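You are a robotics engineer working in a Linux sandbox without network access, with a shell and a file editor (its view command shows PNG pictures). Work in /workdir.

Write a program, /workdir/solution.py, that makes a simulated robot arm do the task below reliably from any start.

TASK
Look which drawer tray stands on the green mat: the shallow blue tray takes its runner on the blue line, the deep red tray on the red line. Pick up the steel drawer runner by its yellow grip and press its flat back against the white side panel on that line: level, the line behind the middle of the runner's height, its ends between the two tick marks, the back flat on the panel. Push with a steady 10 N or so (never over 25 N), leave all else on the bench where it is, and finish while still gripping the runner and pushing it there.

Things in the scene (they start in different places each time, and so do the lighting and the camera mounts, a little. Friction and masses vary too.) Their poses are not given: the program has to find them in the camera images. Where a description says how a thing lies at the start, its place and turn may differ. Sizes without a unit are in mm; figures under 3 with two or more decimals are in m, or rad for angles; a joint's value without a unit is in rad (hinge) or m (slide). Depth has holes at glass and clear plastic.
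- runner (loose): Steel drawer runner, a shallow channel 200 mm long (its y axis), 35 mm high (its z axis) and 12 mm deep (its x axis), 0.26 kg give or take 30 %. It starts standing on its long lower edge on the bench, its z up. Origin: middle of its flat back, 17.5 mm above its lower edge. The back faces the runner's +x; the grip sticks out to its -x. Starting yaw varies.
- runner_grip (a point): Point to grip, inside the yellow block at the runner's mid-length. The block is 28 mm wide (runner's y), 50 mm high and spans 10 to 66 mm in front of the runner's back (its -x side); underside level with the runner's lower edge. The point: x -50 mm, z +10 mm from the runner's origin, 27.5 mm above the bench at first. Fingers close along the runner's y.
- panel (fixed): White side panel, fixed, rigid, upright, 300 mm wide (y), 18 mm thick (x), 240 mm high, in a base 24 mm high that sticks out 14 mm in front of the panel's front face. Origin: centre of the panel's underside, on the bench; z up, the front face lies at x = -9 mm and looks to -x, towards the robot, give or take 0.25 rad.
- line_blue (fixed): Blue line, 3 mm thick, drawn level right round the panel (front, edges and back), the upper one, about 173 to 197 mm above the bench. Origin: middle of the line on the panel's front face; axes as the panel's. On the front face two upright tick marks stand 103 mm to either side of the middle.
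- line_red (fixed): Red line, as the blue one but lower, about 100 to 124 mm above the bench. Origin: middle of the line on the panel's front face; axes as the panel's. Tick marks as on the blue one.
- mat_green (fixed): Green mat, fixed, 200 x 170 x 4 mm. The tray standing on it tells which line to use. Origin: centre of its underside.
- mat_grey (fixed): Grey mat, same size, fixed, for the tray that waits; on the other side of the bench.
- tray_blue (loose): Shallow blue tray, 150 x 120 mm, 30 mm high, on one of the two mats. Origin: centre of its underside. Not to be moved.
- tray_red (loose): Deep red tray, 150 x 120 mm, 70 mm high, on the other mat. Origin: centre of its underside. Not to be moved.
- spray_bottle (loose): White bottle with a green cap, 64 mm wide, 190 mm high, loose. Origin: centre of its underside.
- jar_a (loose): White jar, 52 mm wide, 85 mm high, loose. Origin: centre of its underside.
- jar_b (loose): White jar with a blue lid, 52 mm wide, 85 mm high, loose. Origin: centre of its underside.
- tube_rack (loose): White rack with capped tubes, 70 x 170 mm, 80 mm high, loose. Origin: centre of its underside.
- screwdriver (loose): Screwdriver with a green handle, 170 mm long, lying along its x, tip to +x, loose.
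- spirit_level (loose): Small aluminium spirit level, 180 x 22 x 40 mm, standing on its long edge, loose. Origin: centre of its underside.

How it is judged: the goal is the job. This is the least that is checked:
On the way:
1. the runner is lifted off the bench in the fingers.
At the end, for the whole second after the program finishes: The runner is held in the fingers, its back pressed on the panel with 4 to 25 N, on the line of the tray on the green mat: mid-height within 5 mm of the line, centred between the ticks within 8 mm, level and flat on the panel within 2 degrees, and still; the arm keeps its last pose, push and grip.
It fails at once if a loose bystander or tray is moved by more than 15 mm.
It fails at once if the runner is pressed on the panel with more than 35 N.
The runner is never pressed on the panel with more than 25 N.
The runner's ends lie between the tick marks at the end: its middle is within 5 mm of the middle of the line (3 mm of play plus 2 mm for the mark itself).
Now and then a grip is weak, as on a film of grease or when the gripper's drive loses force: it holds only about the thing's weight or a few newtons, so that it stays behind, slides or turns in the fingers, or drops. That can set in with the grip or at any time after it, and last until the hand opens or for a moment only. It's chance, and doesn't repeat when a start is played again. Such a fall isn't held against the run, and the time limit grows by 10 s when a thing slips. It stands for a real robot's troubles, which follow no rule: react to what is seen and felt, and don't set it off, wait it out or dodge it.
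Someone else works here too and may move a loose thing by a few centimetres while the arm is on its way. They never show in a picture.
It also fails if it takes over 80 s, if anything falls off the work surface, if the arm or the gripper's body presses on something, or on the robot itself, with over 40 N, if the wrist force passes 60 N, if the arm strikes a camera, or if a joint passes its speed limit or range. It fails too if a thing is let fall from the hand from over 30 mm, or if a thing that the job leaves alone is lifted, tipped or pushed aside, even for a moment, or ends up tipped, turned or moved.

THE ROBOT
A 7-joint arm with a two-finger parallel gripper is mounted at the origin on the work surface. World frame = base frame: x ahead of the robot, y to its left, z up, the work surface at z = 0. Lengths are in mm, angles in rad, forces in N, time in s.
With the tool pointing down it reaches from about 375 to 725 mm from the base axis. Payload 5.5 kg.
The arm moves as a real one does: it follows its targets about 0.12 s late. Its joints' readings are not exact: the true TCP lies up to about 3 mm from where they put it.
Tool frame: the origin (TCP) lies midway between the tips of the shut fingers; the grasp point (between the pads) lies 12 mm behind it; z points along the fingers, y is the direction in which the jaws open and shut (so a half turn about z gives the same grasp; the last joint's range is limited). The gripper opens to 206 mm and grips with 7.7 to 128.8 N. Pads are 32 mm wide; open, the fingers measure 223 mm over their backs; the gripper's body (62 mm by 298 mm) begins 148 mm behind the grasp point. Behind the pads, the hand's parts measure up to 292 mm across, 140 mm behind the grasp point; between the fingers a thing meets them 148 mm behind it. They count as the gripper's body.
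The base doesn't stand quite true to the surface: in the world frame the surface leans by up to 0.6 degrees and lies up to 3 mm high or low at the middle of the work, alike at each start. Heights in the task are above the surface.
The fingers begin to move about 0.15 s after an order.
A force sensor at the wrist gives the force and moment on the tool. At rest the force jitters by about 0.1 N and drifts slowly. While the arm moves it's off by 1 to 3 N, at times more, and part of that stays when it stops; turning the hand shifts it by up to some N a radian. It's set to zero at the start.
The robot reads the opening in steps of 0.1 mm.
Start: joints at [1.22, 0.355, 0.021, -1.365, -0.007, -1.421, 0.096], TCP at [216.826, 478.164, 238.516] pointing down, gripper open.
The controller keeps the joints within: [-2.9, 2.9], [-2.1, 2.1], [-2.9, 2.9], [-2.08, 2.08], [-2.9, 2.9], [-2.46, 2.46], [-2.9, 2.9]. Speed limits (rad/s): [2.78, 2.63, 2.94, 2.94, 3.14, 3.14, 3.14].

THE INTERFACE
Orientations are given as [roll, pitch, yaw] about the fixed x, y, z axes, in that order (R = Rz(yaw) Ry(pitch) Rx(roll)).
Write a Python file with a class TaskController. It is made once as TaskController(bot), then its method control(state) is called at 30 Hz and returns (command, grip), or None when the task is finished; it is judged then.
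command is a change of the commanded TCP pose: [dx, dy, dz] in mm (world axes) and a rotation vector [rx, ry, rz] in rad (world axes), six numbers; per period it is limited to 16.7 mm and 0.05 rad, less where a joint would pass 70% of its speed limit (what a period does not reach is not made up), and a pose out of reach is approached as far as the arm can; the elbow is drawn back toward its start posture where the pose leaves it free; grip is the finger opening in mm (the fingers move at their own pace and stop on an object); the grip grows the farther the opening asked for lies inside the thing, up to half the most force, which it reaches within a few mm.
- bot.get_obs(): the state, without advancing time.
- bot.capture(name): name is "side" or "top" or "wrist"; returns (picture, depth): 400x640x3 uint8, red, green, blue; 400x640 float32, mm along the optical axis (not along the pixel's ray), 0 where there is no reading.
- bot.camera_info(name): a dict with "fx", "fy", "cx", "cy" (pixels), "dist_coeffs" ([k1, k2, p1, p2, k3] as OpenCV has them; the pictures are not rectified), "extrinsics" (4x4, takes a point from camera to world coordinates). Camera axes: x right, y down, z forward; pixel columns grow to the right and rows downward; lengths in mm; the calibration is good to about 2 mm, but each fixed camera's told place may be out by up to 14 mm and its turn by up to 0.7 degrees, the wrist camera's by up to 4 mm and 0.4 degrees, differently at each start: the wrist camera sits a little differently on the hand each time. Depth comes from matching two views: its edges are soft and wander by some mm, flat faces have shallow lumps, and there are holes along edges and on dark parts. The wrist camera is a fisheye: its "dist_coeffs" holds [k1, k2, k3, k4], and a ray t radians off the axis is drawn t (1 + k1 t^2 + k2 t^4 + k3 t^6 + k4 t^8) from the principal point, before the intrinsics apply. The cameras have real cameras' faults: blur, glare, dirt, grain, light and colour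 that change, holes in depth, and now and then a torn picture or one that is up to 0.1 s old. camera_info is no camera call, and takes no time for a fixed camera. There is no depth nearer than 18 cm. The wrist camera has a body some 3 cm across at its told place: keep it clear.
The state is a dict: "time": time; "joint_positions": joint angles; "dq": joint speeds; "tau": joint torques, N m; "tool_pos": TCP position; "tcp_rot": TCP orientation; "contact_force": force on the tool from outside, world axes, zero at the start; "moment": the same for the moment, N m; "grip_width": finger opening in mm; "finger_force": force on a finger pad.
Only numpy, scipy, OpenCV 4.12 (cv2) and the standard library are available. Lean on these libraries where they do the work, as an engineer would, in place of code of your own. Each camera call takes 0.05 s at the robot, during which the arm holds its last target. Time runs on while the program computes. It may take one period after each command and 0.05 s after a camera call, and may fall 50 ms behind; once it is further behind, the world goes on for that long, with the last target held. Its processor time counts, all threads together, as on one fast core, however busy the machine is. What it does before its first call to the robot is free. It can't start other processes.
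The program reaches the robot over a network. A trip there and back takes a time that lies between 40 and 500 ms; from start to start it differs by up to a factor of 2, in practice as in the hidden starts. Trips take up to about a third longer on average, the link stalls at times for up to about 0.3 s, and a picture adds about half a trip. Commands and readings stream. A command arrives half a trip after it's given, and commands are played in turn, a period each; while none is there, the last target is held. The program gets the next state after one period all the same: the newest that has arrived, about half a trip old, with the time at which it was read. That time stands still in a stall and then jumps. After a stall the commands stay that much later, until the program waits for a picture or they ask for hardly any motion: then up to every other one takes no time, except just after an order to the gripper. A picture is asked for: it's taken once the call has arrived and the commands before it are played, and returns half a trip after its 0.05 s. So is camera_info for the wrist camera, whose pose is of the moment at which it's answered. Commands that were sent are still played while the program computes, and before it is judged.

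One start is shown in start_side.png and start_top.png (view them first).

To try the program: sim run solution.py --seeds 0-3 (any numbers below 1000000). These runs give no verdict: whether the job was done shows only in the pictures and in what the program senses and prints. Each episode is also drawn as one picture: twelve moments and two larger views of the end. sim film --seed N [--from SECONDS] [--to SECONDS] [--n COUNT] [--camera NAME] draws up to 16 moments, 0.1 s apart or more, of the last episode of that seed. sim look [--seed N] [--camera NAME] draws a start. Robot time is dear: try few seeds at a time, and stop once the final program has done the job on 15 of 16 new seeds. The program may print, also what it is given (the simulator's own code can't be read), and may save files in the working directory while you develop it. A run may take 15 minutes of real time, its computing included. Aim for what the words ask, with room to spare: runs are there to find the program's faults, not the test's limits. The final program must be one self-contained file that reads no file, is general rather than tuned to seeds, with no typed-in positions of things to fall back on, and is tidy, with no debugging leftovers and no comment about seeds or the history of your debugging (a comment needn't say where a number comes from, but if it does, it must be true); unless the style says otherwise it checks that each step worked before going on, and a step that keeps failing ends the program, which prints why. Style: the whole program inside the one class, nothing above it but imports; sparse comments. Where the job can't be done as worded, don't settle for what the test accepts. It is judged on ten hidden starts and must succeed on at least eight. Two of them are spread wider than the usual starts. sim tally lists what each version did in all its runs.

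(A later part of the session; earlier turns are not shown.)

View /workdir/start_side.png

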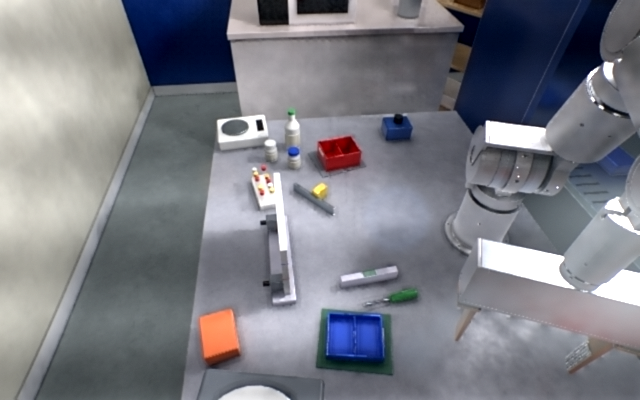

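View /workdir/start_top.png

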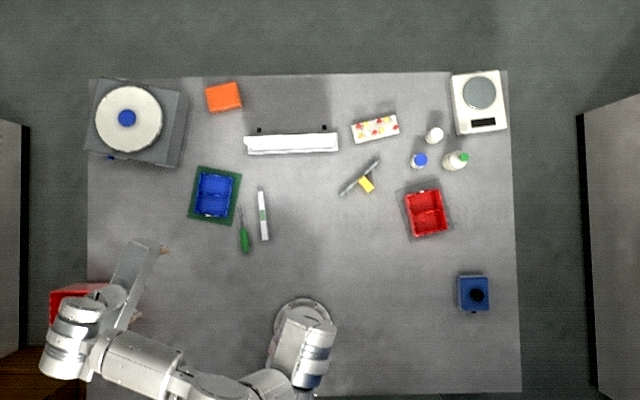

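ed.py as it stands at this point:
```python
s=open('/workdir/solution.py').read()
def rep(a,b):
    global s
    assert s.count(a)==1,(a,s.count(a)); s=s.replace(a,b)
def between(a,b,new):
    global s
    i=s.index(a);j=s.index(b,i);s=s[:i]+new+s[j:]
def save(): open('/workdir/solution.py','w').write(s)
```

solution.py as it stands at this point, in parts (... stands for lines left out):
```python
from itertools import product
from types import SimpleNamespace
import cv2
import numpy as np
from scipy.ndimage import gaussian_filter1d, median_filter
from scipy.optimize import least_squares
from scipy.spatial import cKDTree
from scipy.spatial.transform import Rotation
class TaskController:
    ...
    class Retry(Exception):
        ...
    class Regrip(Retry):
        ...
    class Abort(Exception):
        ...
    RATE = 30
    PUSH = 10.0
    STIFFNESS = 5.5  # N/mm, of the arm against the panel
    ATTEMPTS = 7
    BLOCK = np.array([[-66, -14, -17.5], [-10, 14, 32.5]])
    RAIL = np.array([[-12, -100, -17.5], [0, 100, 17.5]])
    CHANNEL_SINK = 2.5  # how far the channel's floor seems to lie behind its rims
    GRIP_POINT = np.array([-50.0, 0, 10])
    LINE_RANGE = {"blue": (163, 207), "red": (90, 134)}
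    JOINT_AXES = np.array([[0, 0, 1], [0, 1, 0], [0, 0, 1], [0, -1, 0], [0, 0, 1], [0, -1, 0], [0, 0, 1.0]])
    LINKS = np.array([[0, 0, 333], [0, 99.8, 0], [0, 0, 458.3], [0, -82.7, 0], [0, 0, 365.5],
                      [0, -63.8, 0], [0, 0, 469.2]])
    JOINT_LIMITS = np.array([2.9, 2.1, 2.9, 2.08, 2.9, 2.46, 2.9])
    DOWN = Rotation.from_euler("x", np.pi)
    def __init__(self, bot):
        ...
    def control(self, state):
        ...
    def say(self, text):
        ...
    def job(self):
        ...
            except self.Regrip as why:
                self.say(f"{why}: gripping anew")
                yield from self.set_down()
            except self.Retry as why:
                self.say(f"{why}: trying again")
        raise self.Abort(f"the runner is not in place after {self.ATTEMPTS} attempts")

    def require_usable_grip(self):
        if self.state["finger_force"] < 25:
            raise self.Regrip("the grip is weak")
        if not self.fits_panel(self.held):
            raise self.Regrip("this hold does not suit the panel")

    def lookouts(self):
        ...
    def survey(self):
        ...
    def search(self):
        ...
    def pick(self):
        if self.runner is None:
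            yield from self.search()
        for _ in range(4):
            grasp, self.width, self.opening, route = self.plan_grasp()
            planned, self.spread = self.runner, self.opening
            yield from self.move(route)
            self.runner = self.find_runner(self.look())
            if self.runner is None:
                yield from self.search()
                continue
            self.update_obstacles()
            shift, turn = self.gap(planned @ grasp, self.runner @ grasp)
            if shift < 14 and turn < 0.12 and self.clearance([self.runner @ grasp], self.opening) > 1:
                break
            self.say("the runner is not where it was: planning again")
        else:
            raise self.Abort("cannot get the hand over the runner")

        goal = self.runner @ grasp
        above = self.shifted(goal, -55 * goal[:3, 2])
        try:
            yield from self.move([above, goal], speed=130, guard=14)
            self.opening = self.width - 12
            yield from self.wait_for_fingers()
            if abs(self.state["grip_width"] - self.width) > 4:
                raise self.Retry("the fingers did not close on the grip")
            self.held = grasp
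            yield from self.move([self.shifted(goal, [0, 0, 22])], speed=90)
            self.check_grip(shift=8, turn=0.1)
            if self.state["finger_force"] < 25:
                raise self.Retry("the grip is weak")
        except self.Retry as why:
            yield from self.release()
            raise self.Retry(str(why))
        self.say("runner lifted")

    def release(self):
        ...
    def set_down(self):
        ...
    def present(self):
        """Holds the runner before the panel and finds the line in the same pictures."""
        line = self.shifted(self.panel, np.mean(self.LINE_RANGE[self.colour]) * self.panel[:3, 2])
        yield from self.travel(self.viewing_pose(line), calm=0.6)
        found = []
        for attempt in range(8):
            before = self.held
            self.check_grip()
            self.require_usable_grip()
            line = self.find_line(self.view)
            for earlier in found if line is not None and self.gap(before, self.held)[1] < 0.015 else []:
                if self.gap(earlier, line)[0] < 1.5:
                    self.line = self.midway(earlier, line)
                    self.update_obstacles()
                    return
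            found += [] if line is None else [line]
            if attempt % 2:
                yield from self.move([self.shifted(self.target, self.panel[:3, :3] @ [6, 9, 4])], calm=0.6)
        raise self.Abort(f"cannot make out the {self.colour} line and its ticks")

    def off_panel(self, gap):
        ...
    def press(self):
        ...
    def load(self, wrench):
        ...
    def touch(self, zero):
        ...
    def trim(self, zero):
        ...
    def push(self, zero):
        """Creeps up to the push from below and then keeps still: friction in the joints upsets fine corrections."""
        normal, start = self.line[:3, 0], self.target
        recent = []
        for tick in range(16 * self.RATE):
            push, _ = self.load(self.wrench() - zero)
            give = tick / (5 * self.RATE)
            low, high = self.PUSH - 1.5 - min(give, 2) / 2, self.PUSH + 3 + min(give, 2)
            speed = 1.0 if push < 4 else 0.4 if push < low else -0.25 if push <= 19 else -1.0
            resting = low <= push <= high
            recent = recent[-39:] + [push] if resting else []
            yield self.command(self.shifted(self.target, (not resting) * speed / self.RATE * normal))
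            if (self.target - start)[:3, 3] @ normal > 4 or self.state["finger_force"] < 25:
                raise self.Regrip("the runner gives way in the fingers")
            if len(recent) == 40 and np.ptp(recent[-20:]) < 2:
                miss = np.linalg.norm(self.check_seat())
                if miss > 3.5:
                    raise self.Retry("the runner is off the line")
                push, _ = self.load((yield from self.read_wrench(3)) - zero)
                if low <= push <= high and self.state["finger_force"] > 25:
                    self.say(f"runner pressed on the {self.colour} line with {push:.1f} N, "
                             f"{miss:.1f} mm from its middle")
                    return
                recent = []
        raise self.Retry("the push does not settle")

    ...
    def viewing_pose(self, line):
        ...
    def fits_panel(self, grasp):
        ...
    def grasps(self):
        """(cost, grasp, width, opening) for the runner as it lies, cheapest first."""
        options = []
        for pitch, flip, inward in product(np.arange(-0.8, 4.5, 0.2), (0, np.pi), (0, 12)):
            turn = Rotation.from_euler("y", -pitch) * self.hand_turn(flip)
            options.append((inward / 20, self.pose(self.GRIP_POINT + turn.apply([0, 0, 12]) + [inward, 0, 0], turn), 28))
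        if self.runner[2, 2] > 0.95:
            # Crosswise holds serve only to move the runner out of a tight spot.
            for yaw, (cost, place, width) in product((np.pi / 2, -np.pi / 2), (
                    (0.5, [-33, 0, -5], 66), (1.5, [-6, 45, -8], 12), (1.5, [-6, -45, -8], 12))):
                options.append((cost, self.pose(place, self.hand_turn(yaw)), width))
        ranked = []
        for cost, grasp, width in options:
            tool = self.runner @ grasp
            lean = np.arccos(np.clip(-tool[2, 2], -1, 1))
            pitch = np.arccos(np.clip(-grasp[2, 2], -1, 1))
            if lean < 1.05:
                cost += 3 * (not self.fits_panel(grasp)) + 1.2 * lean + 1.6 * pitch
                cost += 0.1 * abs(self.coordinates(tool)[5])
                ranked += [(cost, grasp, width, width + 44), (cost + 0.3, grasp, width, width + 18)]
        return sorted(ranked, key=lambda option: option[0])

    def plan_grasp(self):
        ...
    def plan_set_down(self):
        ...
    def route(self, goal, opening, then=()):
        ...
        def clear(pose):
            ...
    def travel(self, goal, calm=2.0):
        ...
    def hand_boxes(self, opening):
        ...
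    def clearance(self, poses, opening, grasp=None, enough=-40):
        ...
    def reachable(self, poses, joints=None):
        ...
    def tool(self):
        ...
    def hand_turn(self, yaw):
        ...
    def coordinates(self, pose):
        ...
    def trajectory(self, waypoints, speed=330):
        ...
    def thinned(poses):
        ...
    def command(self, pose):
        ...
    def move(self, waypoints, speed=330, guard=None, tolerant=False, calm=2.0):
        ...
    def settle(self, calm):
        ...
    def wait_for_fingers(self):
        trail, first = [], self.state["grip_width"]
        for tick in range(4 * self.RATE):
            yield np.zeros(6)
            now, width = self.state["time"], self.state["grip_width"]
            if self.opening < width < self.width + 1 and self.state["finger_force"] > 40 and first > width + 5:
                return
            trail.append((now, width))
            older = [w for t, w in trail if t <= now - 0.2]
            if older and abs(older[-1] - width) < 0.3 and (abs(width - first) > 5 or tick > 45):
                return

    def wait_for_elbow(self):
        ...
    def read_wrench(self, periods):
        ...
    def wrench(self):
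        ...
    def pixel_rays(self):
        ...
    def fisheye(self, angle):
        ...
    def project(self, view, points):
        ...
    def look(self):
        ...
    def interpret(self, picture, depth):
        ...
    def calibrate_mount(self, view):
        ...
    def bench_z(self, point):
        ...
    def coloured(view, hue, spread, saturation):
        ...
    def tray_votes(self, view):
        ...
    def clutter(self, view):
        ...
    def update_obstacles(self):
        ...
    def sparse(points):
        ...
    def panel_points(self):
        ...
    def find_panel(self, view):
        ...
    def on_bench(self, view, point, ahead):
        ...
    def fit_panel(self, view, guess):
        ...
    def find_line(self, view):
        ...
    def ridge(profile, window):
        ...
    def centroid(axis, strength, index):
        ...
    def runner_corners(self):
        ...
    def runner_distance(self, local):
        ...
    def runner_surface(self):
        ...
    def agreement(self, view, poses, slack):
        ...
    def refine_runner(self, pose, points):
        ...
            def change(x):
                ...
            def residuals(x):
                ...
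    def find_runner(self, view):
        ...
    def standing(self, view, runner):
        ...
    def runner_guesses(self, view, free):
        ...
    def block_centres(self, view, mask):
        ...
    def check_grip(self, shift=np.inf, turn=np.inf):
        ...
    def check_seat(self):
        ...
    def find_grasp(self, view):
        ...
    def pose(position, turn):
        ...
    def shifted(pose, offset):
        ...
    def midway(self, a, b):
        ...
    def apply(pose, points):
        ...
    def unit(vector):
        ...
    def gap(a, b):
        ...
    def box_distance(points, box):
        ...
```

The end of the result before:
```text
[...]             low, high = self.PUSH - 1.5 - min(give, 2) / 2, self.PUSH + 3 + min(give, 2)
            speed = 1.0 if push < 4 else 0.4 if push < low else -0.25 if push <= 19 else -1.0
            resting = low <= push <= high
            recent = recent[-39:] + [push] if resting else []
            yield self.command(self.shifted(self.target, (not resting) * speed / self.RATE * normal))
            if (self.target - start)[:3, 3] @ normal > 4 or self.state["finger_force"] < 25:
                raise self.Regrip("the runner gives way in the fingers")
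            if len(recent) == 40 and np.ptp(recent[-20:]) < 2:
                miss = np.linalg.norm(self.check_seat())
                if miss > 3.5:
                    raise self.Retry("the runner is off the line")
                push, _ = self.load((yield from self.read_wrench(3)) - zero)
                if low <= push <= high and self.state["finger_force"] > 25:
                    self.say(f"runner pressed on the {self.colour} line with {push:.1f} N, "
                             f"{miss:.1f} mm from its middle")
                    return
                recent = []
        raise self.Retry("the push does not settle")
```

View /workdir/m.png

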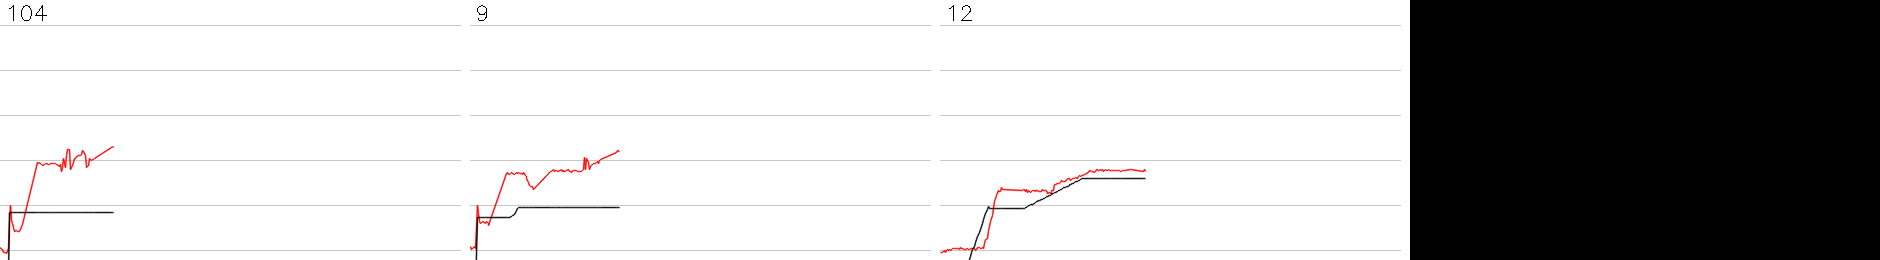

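```bash
cd /workdir; python3 - <<'E'
from ed import *
rep('''            if self.state["finger_force"] < 25:
                raise self.Regrip("the grip is weak")
            if push > 2.5''','''            if not self.firm():
                raise self.Retry("the grip gave out")
            if push > 2.5''')
rep('''            if (self.target - start)[:3, 3] @ normal > 4 or self.state["finger_force"] < 25:
''','''            if not self.firm():
                raise self.Retry("the grip gave out")
            if (self.target - start)[:3, 3] @ normal > 4:
''')
rep('''        if self.state["finger_force"] < 25:
            raise self.Regrip''','''        if not self.firm():
            raise self.Regrip''')
rep('''            if self.state["finger_force"] < 25:
                raise self.Retry("the grip is weak")''','''            if not self.firm():
                raise self.Retry("the grip is weak")''')
rep('''high and self.state["finger_force"] > 25:''','''high and self.firm():''')
rep('''self.state["finger_force"] > 40 and first''','''self.firm() and first''')
rep('''    def require_usable_grip''','''    def firm(self):
        return self.state["finger_force"] > 30

    def require_usable_grip''')
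rep("speed = 1.0 if push < 4 else 0.4 if push < low else -0.25 if push <= 19 else -1.0","speed = np.interp(push, (3, 5, low, high, 16, 20), (1, 0.4, 0.4, -0.25, -0.25, -1))")
rep('''            for earlier in found if line is not None and self.gap(before, self.held)[1] < 0.015 else []:
                if self.gap(earlier, line)[0] < 1.5:
                    self.line = self.midway(earlier, line)
                    self.update_obstacles()
                    return
            found += [] if line is None else [line]
''','''            if line is not None:
                same = [earlier for earlier in found if self.gap(earlier, line)[0] < 1.5]
                if same and self.gap(before, self.held)[1] < 0.015:
                    self.line = self.midway(same[-1], line)
                    self.update_obstacles()
                    return
                found.append(line)
''')
rep('''            options.append((inward / 20, self.pose(self.GRIP_POINT + turn.apply([0, 0, 12]) + [inward, 0, 0], turn), 28))
''','''            place = self.GRIP_POINT + [inward, 0, 0] + turn.apply([0, 0, 12])
            options.append((inward / 20, self.pose(place, turn), 28))
''')
rep('''            self.say("the runner is not where it was: planning again")''','''            self.say("the runner or its surroundings have moved: planning again")''')
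save()
E
awk 'length>120' solution.py; sed -n '/# ---- planning/,$p' solution.py
```

```text
    # ---- planning

    def viewing_pose(self, line):
        """The tool's pose with the held runner facing the line, as far back as the arm allows."""
        for gap in (150, 125, 100, 80):
            pose = self.shifted(line, -gap * line[:3, 0]) @ self.held
            if self.reachable([pose]) and self.clearance([pose], self.width, self.held) > 10:
                break
        return pose

    def fits_panel(self, grasp):
        pitch = np.arctan2(grasp[0, 2], -grasp[2, 2])
        pads = self.apply(grasp, [0, 0, -12])
        return (grasp[1, 1] < -0.95 and -0.06 < pitch < 0.3
                and -64 < pads[0] < -34 and -8 < pads[2] < 26)

    def grasps(self):
        """(cost, grasp, width, opening) for the runner as it lies, cheapest first."""
        options = []
        for pitch, flip, inward in product(np.arange(-0.8, 4.5, 0.2), (0, np.pi), (0, 12)):
            turn = Rotation.from_euler("y", -pitch) * self.hand_turn(flip)
            place = self.GRIP_POINT + [inward, 0, 0] + turn.apply([0, 0, 12])
            options.append((inward / 20, self.pose(place, turn), 28))
        if self.runner[2, 2] > 0.95:
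            # Crosswise holds serve only to move the runner out of a tight spot.
            for yaw, (cost, place, width) in product((np.pi / 2, -np.pi / 2), (
                    (0.5, [-33, 0, -5], 66), (1.5, [-6, 45, -8], 12), (1.5, [-6, -45, -8], 12))):
                options.append((cost, self.pose(place, self.hand_turn(yaw)), width))
        ranked = []
        for cost, grasp, width in options:
            tool = self.runner @ grasp
            lean = np.arccos(np.clip(-tool[2, 2], -1, 1))
            pitch = np.arccos(np.clip(-grasp[2, 2], -1, 1))
            if lean < 1.05:
                cost += 3 * (not self.fits_panel(grasp)) + 1.2 * lean + 1.6 * pitch
                cost += 0.1 * abs(self.coordinates(tool)[5])
                ranked += [(cost, grasp, width, width + 44), (cost + 0.3, grasp, width, width + 18)]
        return sorted(ranked, key=lambda option: option[0])

    def plan_grasp(self):
        options = self.grasps()
        for margin in (9, 4, 1):
            for _, grasp, width, opening in options:
                goal = self.runner @ grasp
                descent = [self.shifted(goal, -d * goal[:3, 2]) for d in (0, 30, 60)]
                if self.clearance(descent, opening, enough=margin) > margin:
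                    route = self.route(descent[-1], opening, then=[goal])
                    if route is not None:
                        return grasp, width, opening, route
        raise self.Abort("no clear way to grip the runner")

    def plan_set_down(self):
        """A route that ends with the runner over a free spot, as upright as the hand can hold it."""
        here = self.tool()
        pitch = np.arctan2(self.held[0, 2], -self.held[2, 2])
        ready = self.pose(self.GRIP_POINT - [0, 0, 12], self.DOWN)
        floor = cKDTree(self.obstacles[:, :2])
        spots = []
        for reach, bearing, heading in product((420, 460, 500, 540), np.arange(-0.9, 0.91, 0.15),
                                               np.arange(-2.0, 2.1, 0.5)):
            centre = reach * np.array([np.cos(bearing), np.sin(bearing), 0])
            turn = Rotation.from_euler("z", bearing + heading)
            runner = self.pose(centre - turn.apply([-50, 0, 0]), turn)
            room = floor.query(self.apply(runner, self.samples[::6])[:, :2], distance_upper_bound=70)[0].min()
            if room > 18:
                spots.append((min(room, 70), heading, runner))
        for lean in (1.05, 0.7, 0.35, 0):
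            tilt = self.pose([0, 0, 0], Rotation.from_euler("y", pitch - np.clip(pitch, -lean, lean)))
            ranked = []
            for room, heading, runner in spots:
                goal = runner @ tilt @ self.held
                lowest = self.apply(runner @ tilt, self.runner_corners())[:, 2].min()
                goal = self.shifted(goal, [0, 0, self.bench_z(goal[:3, 3]) - lowest])
                change = self.coordinates(goal) - self.coordinates(here)
                cost = np.linalg.norm(change[:2]) / 200 + 0.7 * abs(change[5]) + 0.8 * abs(heading) - room / 20
                ranked.append((cost, goal, runner @ ready))
            ranked.sort(key=lambda option: option[0])
            tries = 0
            for _, goal, regrasp in ranked:
                if tries < 12 and self.clearance([goal, regrasp], max(self.spread, 72), enough=20) > 20:
                    tries += 1
                    away = self.shifted(goal, [0, 0, 15] - 60 * goal[:3, 2])
                    route = self.route(self.shifted(goal, [0, 0, 40]), self.width, then=[goal, away])
                    if route is not None:
                        return route
        raise self.Abort("no free spot to set the runner down")

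    def route(self, goal, opening, then=()):
        """The lowest clear way to the goal as waypoints, or None."""
        start, joints = self.target, self.state["joint_positions"]
        if not self.reachable([goal, *then]):
            return None
        ends = [(end, self.clearance([end], opening, self.held) - 2.5) for end in (start, goal)]
        if ends[1][1] < -2:
            return None

        def clear(pose):
            # The margin may be as small as at the ends only close to them.
            need = min(22, *(room + 0.2 * np.linalg.norm((pose - end)[:2, 3]) + 20 * self.gap(pose, end)[1]
                             for end, room in ends))
            return self.clearance([pose], opening, self.held) >= need

        for height in (75 if self.held is None else 105, 140, 200, 300, 360):
            up, over = (self.shifted(p, [0, 0, max(0, height - p[2, 3])]) for p in (start, goal))
            hub = up.copy()
            hub[:2, 3] *= 430 / np.linalg.norm(hub[:2, 3])
            turned = over.copy()
            turned[:2, 3] = hub[:2, 3]
            high = self.shifted(over, [0, 0, max(0, up[2, 3] - over[2, 3])])
            for way in ([up, over, goal], [up, high, goal], [up, hub, over, goal], [up, hub, turned, over, goal]):
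                poses = self.thinned(self.trajectory(way))
                if all(map(clear, poses)) and self.reachable([*poses, *then], joints):
                    return way
        return None

    def travel(self, goal, calm=2.0):
        route = self.route(goal, self.state["grip_width"])
        if route is None:
            raise self.Abort("no clear way for the arm")
        yield from self.move(route, calm=calm)

    def hand_boxes(self, opening):
        half = opening / 2
        return np.array([[[-17, -half - 11, -35], [17, half + 11, 0]],
                         [[-19, -half - 24, -95], [19, half + 24, -35]],
                         [[-22, -half - 44, -160], [22, half + 44, -95]],
                         [[-31, -149, -260], [31, 149, -154]],
                         [[30, -22, -276], [96, 18, -238]],
                         [[-62, -62, -400], [62, 62, -260]],
                         [[-110, -130, -560], [110, 130, -400]]])

    def clearance(self, poses, opening, grasp=None, enough=-40):
        """Least distance from the hand, and the runner if it is held, to the obstacles; capped at 40.

        Stops early once it is below enough.
        """
        least, boxes = 40.0, self.hand_boxes(opening)
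        for pose in poses:
            inverse = np.linalg.inv(pose)
            local = self.apply(inverse, self.obstacles)
            local = local[(local[:, 2] < 130) & (np.abs(local[:, 0]) < 160) & (np.abs(local[:, 1]) < 190)]
            if len(local):
                least = min(least, *(self.box_distance(local, box).min() for box in boxes))
                if grasp is not None:
                    local = self.apply(grasp, local)
                    least = min(least, *(self.box_distance(local, box).min() for box in (self.BLOCK, self.RAIL)))
            if least < enough:
                break
        return least

    def reachable(self, poses, joints=None):
        """Follows the poses with a model of the arm, from the given joints or else from a usual posture."""
        q = np.array(joints)
        if joints is None:
            x = self.coordinates(poses[0])
            bearing = np.arctan2(x[1], x[0])
            q = np.array([bearing + 0.35, 0.45, -0.25, -1.55, 0.1, -1.15, bearing - x[5]])
        for pose in poses:
            for _ in range(25):
                turns = Rotation.from_rotvec(self.JOINT_AXES * q[:, None]).as_matrix()
                frame, point, axes, origins = np.eye(3), np.zeros(3), [], []
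                for axis, turn, link in zip(self.JOINT_AXES, turns, self.LINKS):
                    axes.append(frame @ axis)
                    origins.append(point)
                    frame = frame @ turn
                    point = point + frame @ link
                twist = cv2.Rodrigues(pose[:3, :3] @ (frame * [-1, -1, 1]).T)[0].ravel()
                error = np.r_[(pose[:3, 3] - point) / 400, twist]
                if np.abs(error).max() < 0.004:
                    break
                jacobian = np.vstack([np.cross(axes, point - np.array(origins)).T / 400, np.transpose(axes)])
                step = jacobian.T @ np.linalg.solve(jacobian @ jacobian.T + 1e-3 * np.eye(6), error)
                q += step * min(1, 0.4 / np.abs(step).max())
            else:
                return False
            if (np.abs(q) > self.JOINT_LIMITS - [0.1, 0.1, 0.1, 0.04, 0.1, 0.1, 0.1]).any() or q[3] > -0.25:
                return False
        return True

    # ---- motion

    def tool(self):
        return self.pose(self.state["tool_pos"], Rotation.from_euler("xyz", self.state["tcp_rot"]))

    def hand_turn(self, yaw):
        return Rotation.from_euler("z", yaw) * self.DOWN

    def coordinates(self, pose):
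        """Position, lean and yaw; the yaw is wrapped so that paths keep off the last joint's stop."""
        axis = np.cross([0, 0, -1], pose[:3, 2])
        lean = axis / np.sinc(np.arccos(np.clip(-pose[2, 2], -1, 1)) / np.pi)
        ahead = Rotation.from_rotvec(-lean).apply(pose[:3, 0].copy())
        bearing = np.arctan2(pose[1, 3], pose[0, 3])
        yaw = bearing + (np.arctan2(ahead[1], ahead[0]) - bearing + np.pi) % (2 * np.pi) - np.pi
        return np.r_[pose[:3, 3], lean[:2], yaw]

    def trajectory(self, waypoints, speed=330):
        """Poses, one a period, along overlapping legs with smooth ramps."""
        points = np.array([self.coordinates(p) for p in [self.target] + waypoints])
        legs, end = [], 0
        for leg in np.diff(points, axis=0):
            length, lean, yaw = np.linalg.norm(leg[:3]), np.linalg.norm(leg[3:5]), abs(leg[5])
            if length > 0.02 or lean + yaw > 1e-4:
                size = length + 150 * (lean + yaw)
                cruise = max(length / speed, (1.8 * lean + yaw) / 1.3, min(0.36, size / 30))
                ramp = np.hanning(int(np.interp(size, (3, 30, 150), (10, 19, 26))))
                profile = np.convolve(np.ones(int(cruise * self.RATE) + 1), ramp)
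                begin = max(0, end - min(len(ramp) * 2 // 3, len(profile) // 2))
                legs.append((begin, profile[:, None] / profile.sum() * leg))
                end = begin + len(profile)
        steps = np.zeros((max(end, 1), 6))
        for begin, leg in legs:
            steps[begin:begin + len(leg)] += leg
        x = points[0] + steps.cumsum(axis=0)
        turns = Rotation.from_rotvec(x[:, 3:] * [1, 1, 0]) * self.hand_turn(x[:, 5])
        poses = np.tile(np.eye(4), (len(x), 1, 1))
        poses[:, :3, :3], poses[:, :3, 3] = turns.as_matrix(), x[:, :3]
        return poses

    @staticmethod
    def thinned(poses):
        change = np.diff(poses, axis=0, prepend=poses[:1])
        way = np.cumsum(np.linalg.norm(change[:, :3, 3], axis=1)
                        + 110 * np.linalg.norm(change[:, :3, :3], axis=(1, 2)))
        return poses[np.r_[np.unique(way // 25, return_index=True)[1], -1]]

    def command(self, pose):
        turn = Rotation.from_matrix(pose[:3, :3] @ self.target[:3, :3].T).as_rotvec()
        step = np.r_[pose[:3, 3] - self.target[:3, 3], turn]
        self.target = pose
        return step

    def move(self, waypoints, speed=330, guard=None, tolerant=False, calm=2.0):
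        """Moves and comes to rest. A force change above the guard stops the arm where it was felt."""
        force = self.state["contact_force"]
        for _ in range(3):
            for pose in self.trajectory(waypoints, speed):
                yield self.command(pose)
                if guard and np.linalg.norm(self.state["contact_force"] - force) > guard:
                    for back in self.trajectory([self.tool()]):
                        yield self.command(back)
                    if tolerant:
                        return
                    raise self.Retry("the hand met something on its way")
            yield from self.settle(calm)
            shift, turn = self.gap(self.tool(), self.target)
            touching = guard and np.linalg.norm(self.state["contact_force"] - force) > guard / 3
            if (shift < 2 + calm and turn < 0.012) or touching:
                return
            self.target, waypoints = self.tool(), waypoints[-1:]
            if tolerant:
                return
        raise self.Abort("the arm does not reach its target")

    def settle(self, calm):
        trail = []
        for tick in range(4 * self.RATE):
            yield np.zeros(6)
            now, pose = self.state["time"], self.tool()
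            trail.append((now, pose))
            older = [i for i, (t, _) in enumerate(trail) if t <= now - 0.22]
            if older:
                wander = np.max([self.gap(p, pose) for _, p in trail[older[-1]:]], axis=0)
                shift, turn = self.gap(pose, self.target)
                if wander[0] + 150 * wander[1] < 1.3 * calm and ((shift < 1 + calm and turn < 0.008) or tick > 45):
                    return

    def wait_for_fingers(self):
        trail, first = [], self.state["grip_width"]
        for tick in range(4 * self.RATE):
            yield np.zeros(6)
            now, width = self.state["time"], self.state["grip_width"]
            if self.opening < width < self.width + 1 and self.firm() and first > width + 5:
                return
            trail.append((now, width))
            older = [w for t, w in trail if t <= now - 0.2]
            if older and abs(older[-1] - width) < 0.3 and (abs(width - first) > 5 or tick > 45):
                return

    def wait_for_elbow(self):
        """The elbow goes on drifting after a move, which would make the push creep."""
        for _ in range(10 if self.state["time"] < 58 else 0):
            before = self.state
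            yield from self.read_wrench(15)
            drift = np.abs(self.state["joint_positions"] - before["joint_positions"]).max()
            if drift < 0.0025 * (self.state["time"] - before["time"]):
                return

    def read_wrench(self, periods):
        readings = []
        for _ in range(periods):
< truncated lines 292-421 >
...19)))
        return self.apply(self.panel, np.array(grid))

    def find_panel(self, view):
        """The panel's frame: on the bench under the middle of the front face."""
        top = view.valid & (view.height > 205) & (view.height < 250)
        count, labels = cv2.connectedComponents(cv2.dilate(top.astype(np.uint8), np.ones((5, 5), np.uint8)))
        for label in range(1, count):
            points = view.points[top & (labels == label)]
            if len(points) > 100:
                centre = points.mean(axis=0)
                along = np.linalg.svd(points[:, :2] - centre[:2], full_matrices=False)[2][0]
                along *= np.sign(along[1])
                guess = self.on_bench(view, centre, [along[1], -along[0], 0])
                panel = self.fit_panel(view, guess) if along[1] > 0.7 else None
                if panel is not None:
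                    return panel
        return None

    def on_bench(self, view, point, ahead):
        frame = np.eye(4)
        left = self.unit(np.cross(view.up, ahead))
        frame[:3] = np.c_[np.cross(left, view.up), left, view.up, point - view.up * (point @ view.up - view.level)]
        return frame

    def fit_panel(self, view, guess):
        points = view.points[view.valid & (view.height > 36) & (view.height < 228)]
        frame = guess
        for band, width in ((22, 190), (8, 175), (3, 160), (2.5, 160)):
            local = self.apply(np.linalg.inv(frame), points)
            face = local[(np.abs(local[:, 0]) < band) & (np.abs(local[:, 1]) < width)]
            if len(face) < 400:
                return None
            slope, offset = np.polyfit(face[:, 1], face[:, 0], 1)
            upper = face[face[:, 2] > np.median(face[:, 2])]
            left, right = np.percentile(upper[:, 1], [0.5, 99.5])
            middle = (left + right) / 2
            frame = self.on_bench(view, self.apply(frame, [offset + slope * middle, middle, 0]),
                                  frame[:3, :3] @ [1, -slope, 0])
        return frame if 270 < right - left < 315 else None

    def find_line(self, view):
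        """The wanted line's frame, from the picture redrawn square-on at 2 pixels a mm."""
        panel = self.fit_panel(view, self.panel)
        if panel is None:
            return None
        low, high = self.LINE_RANGE[self.colour]
        ys, zs = np.arange(-135, 135.1, 0.5), np.arange(low - 14, high + 14, 0.5)
        y, z = np.meshgrid(ys, zs)
        u, v, _ = self.project(view, self.apply(panel, np.dstack([0 * y, y, z])))
        channels = [0, 1] if self.colour == "blue" else [1, 2]
        shade = np.log(view.picture[..., channels].mean(axis=2, dtype=np.float32) + 10)
        shade = cv2.remap(shade, u.astype(np.float32), v.astype(np.float32), cv2.INTER_LINEAR)

        ink = self.ridge(shade.mean(axis=1), 61)
        row = np.argmax(ink * (zs > low) * (zs < high))
        height = self.centroid(zs, ink, row)
        beside = (np.abs(zs - height) > 3) & (np.abs(zs - height) < 12)
        marks = self.ridge(shade[beside].mean(axis=0), 31)
        span = 412
        pair = np.sqrt(marks[:-span] * marks[span:]) + 0.1 * (marks[:-span] + marks[span:])
        column = pair.argmax()
        ticks = [self.centroid(ys, marks, c) for c in (column, column + span)]
        middle = np.mean(ticks)
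        distinct = (ink[row] > max(0.012, 5 * np.median(ink))
                    and min(marks[column], marks[column + span]) > max(0.005, 3 * np.mean(marks)))
        if not (distinct and abs(ticks[1] - ticks[0] - 206) < 4 and abs(middle) < 8):
            return None
        self.panel = self.shifted(panel, middle * panel[:3, 1])
        return self.shifted(self.panel, height * panel[:3, 2])

    @staticmethod
    def ridge(profile, window):
        smooth = gaussian_filter1d(profile, 1.5)
        return np.maximum(median_filter(smooth, window) - smooth, 0)

    @staticmethod
    def centroid(axis, strength, index):
        near = np.abs(axis - axis[index]) < 5
        weight = np.maximum(strength[near] - 0.3 * strength[near].max(), 0) + 1e-9
        return np.average(axis[near], weights=weight)

    def runner_corners(self):
        return np.array([corner for box in (self.BLOCK, self.RAIL) for corner in product(*box.T)])

    def runner_distance(self, local):
        return np.minimum(self.box_distance(local, self.BLOCK), self.box_distance(local, self.RAIL))

    def runner_surface(self):
        points, normals = [], []
        for box, axis, side in product((self.BLOCK, self.RAIL), range(3), (0, 1)):
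            ticks = [np.linspace(a, b, 2 * max(1, round((b - a) / 13)) + 1)[1::2] for a, b in box.T]
            ticks[axis] = [box[side, axis]]
            face = np.array(list(product(*ticks)))
            normal = np.eye(3)[axis] * (2 * side - 1)
            face = face[self.runner_distance(face + normal) > 0.5]
            if box is self.RAIL and axis == side == 0:
                face[:, 0] += self.CHANNEL_SINK
            points.append(face)
            normals.append(np.tile(normal, (len(face), 1)))
        return np.vstack(points), np.vstack(normals)

    def agreement(self, view, poses, slack):
        """How well the depth bears out the runner at each pose: about 1 for a full match."""
        poses = np.asarray(poses)
        turns = poses[:, :3, :3].transpose(0, 2, 1)
        points = self.samples @ turns + poses[:, None, :3, 3]
        sight = view.camera[:3, 3] - points
        facing = ((self.normals @ turns) * sight).sum(axis=2) / np.linalg.norm(sight, axis=2)
        weight = np.where(facing > 0.25, facing, 0)
        u, v, expected = self.project(view, points)
        u, v = np.clip(np.rint(u).astype(int), 0, 639), np.clip(np.rint(v).astype(int), 0, 279)
        error = (view.depth[v, u] - expected) * facing
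        score = 1.0 * (np.abs(error) < slack) - (error > slack + 10)
        shown = weight * ~view.hidden[v, u]
        return (score * shown).sum(axis=1) / np.maximum(shown.sum(axis=1), 0.4 * weight.sum(axis=1))

    def refine_runner(self, pose, points):
        pivot = np.array([-25.0, 0, 0])
        for band in (12, 6, 3.5):
            local = self.apply(np.linalg.inv(pose), points)
            to_block, to_rail = self.box_distance(local, self.BLOCK), self.box_distance(local, self.RAIL)
            block, rail = local[to_block < np.minimum(to_rail, band)], local[to_rail < np.minimum(to_block, band)]
            rail[(rail[:, 0] < -4) & (np.abs(rail[:, 2]) < 12), 0] -= self.CHANNEL_SINK
            if len(block) < 25:
                return None
            block, rail = (p[::len(p) // 500 + 1] for p in (block, rail))

            def change(x):
                turn = cv2.Rodrigues(x[3:] / 50)[0]
                return np.vstack([np.c_[turn, x[:3] + pivot - turn @ pivot], [0, 0, 0, 1]])

            def residuals(x):
                move = change(x)
                return np.r_[self.box_distance(self.apply(move, block), self.BLOCK),
                             self.box_distance(self.apply(move, rail), self.RAIL), 0.3 * x]

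            fit = least_squares(residuals, np.zeros(6), loss="soft_l1", f_scale=1.0, max_nfev=8, ftol=1e-3)
            pose = pose @ np.linalg.inv(change(fit.x))
        return pose

    def find_runner(self, view):
        """The pose of the runner on the bench, or None."""
        free = view.valid & ~view.hidden & (view.height > 5) & (view.height < 130)
        best, best_score = None, 0.6
        for guess, least in self.runner_guesses(view, free):
            near = free & (np.linalg.norm(view.points - guess[:3, 3], axis=2) < 140)
            pose = self.refine_runner(guess, view.points[near])
            score = -1 if pose is None else self.agreement(view, [pose], 3)[0]
            if score > max(best_score, least):
                best, best_score = pose, score
            if best_score > 0.8:
                break
        if best is not None and best[:3, 2] @ view.up > 0.997 and self.gap(self.standing(view, best), best)[0] < 4:
            return self.standing(view, best)
        return best

    def standing(self, view, runner):
        """The nearest pose in which the runner stands on the bench."""
        foot = self.on_bench(view, self.apply(runner, [-25, 0, 17.5]), runner[:3, 0])
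        return foot @ self.pose([25, 0, 17.5], Rotation.identity())

    def runner_guesses(self, view, free):
        """Yields (pose, score it must reach), likeliest first. Glare can hide the yellow, hence the raised patches."""
        if self.runner is not None:
            yield self.runner, 0.8
        yellow = self.block_centres(view, free & self.coloured(view, 52, 23, 0.15))
        raised = self.block_centres(view, free & (view.height > 44) & (view.height < 72))
        upright, on_back = (list(product([pitch], [0], np.arange(72) * np.pi / 36)) for pitch in (0, np.pi / 2))
        askew = list(product(np.arange(12) * np.pi / 6, (0, 0.3, -0.3, 0.55, -0.55), np.arange(30) * np.pi / 15))
        for angles, centres, tries, least in ((upright, yellow, 4, 0.6), (on_back, yellow, 4, 0.6),
                                              (upright, raised, 1, 0.8), (on_back, raised, 1, 0.8),
                                              (askew, yellow, 8, 0.7)):
            turns = Rotation.from_euler("yxz", angles)
            for centre in centres:
                poses = np.tile(np.eye(4), (len(angles), 1, 1))
                poses[:, :3, :3], poses[:, :3, 3] = turns.as_matrix(), centre - turns.apply(self.BLOCK.mean(axis=0))
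                if angles is on_back:
                    poses[:, 2, 3] = view.level - poses[:, :2, 3] @ view.up[:2]
                rough = self.agreement(view, poses, 4 if angles is on_back else 9)
                for k in np.argsort(-rough)[:tries]:
                    if rough[k] > 0.2:
                        yield poses[k], least

    def block_centres(self, view, mask):
        """Where the grip's centre would be, for each patch of the mask that has about its size."""
        _, labels, stats, _ = cv2.connectedComponentsWithStats(mask.astype(np.uint8))
        centres = []
        for label in np.argsort(-stats[1:, cv2.CC_STAT_AREA])[:12] + 1:
            patch = view.points[labels == label]
            centre = np.median(patch, axis=0)
            radius = np.percentile(np.linalg.norm(patch - centre, axis=1), 80)
            if len(patch) > 45 and 10 < radius < 45 and np.hypot(*centre[:2]) < 760:
                centres.append(centre + 17 * self.unit(centre - view.camera[:3, 3]))
        return centres[:6]

    def check_grip(self, shift=np.inf, turn=np.inf):
        """Measures how the runner sits in the fingers; raises Retry if it has moved or gone."""
        for _ in range(3):
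            if self.state["grip_width"] < self.width - 6:
                break
            grasp = self.find_grasp(self.look())
            if grasp is not None:
                moved = self.gap(grasp, self.held)
                unchanged = moved[0] < 1.5 and moved[1] < 0.015
                self.held = self.midway(self.held, grasp) if unchanged else grasp
                if moved[0] > shift or moved[1] > turn:
                    raise self.Retry(f"the runner slipped by {moved[0]:.1f} mm and {np.degrees(moved[1]):.1f} deg")
                return
        if self.state["grip_width"] < self.width - 6:
            self.held, self.runner, self.opening = None, None, self.spread
            raise self.Retry("the runner fell out of the fingers")
        raise self.Regrip("cannot see how the runner sits in the fingers")

    def check_seat(self):
        """The runner's offset from the middle of the line. At the panel only the top of its grip shows."""
        for _ in range(3):
            view = self.look()
            top = self.apply(np.linalg.inv(self.line), view.points[view.valid]) - [0, 0, self.BLOCK[1, 2]]
            top = top[(np.abs(top - [-41, 0, 0]) < [19, 8, 10]).all(axis=1)]
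            if len(top) > 80:
                slope, height = np.polyfit(top[:, 0], top[:, 2], 1)
                error = np.abs(slope * top[:, 0] + height - top[:, 2])
                slope, height = np.polyfit(*top[error < 3 * np.median(error)][:, [0, 2]].T, 1)
                if abs(height) < 4 and abs(slope) < np.radians(1.4):
                    sideways = (np.linalg.inv(self.line) @ view.tool @ np.linalg.inv(self.held))[1, 3]
                    return self.line[:3, :3] @ [0, sideways, height]
        raise self.Retry("the runner does not sit on the line")

    def find_grasp(self, view):
        near = view.valid & ~view.hidden & (np.linalg.norm(view.local, axis=2) < 150) & (view.height > 5)
        panel = self.apply(np.linalg.inv(self.panel), view.points)
        near &= ~((panel[..., 0] > -4) & (np.abs(panel[..., 1]) < 160))
        points = view.points[near]
        expected = view.tool @ np.linalg.inv(self.held)
        pose = self.refine_runner(expected, points)
        if pose is None or self.agreement(view, [pose], 3)[0] < 0.75:
            pads = view.tool @ self.pose([0, 0, -12], Rotation.identity())
            poses = [pads @ self.pose([x, 0, z], Rotation.from_euler("y", pitch)) @ np.linalg.inv(pads) @ expected
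                     for x, z, pitch in product((-16, 0, 16), (-12, 0, 12, 24), np.arange(-1.8, 1.81, 0.15))]
            fits = [self.refine_runner(poses[k], points)
                    for k in np.argsort(-self.agreement(view, poses, 7))[:4]]
            fits = [p for p in fits + [pose] if p is not None]
            scores = self.agreement(view, fits, 3) if fits else np.zeros(1)
            if scores.max() < 0.4:
                return None
            pose = fits[scores.argmax()]
        grasp = np.linalg.inv(pose) @ view.tool
        if self.width == 28:
            grasp[1, 3] = 0  # the fingers centre the block
        return grasp

    # ---- geometry

    @staticmethod
    def pose(position, turn):
        frame = np.eye(4)
        frame[:3, :3], frame[:3, 3] = turn.as_matrix(), position
        return frame

    @staticmethod
    def shifted(pose, offset):
        moved = pose.copy()
        moved[:3, 3] += offset
        return moved

    def midway(self, a, b):
        return self.pose((a + b)[:3, 3] / 2, Rotation.from_matrix([a[:3, :3], b[:3, :3]]).mean())

    @staticmethod
    def apply(pose, points):
        return np.asarray(points) @ pose[:3, :3].T + pose[:3, 3]

    @staticmethod
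    def unit(vector):
        return np.asarray(vector) / np.linalg.norm(vector)

    @staticmethod
    def gap(a, b):
        cosine = (np.sum(a[:3, :3] * b[:3, :3]) - 1) / 2
        return np.linalg.norm(a[:3, 3] - b[:3, 3]), np.arccos(np.clip(cosine, -1, 1))

    @staticmethod
    def box_distance(points, box):
        excess = np.abs(points - box.mean(axis=0)) - (box[1] - box[0]) / 2
        outside = np.maximum(excess, 0)
        deepest = np.maximum(np.maximum(excess[:, 0], excess[:, 1]), excess[:, 2])
        return np.sqrt(np.einsum("ij,ij->i", outside, outside)) + np.minimum(deepest, 0)
```

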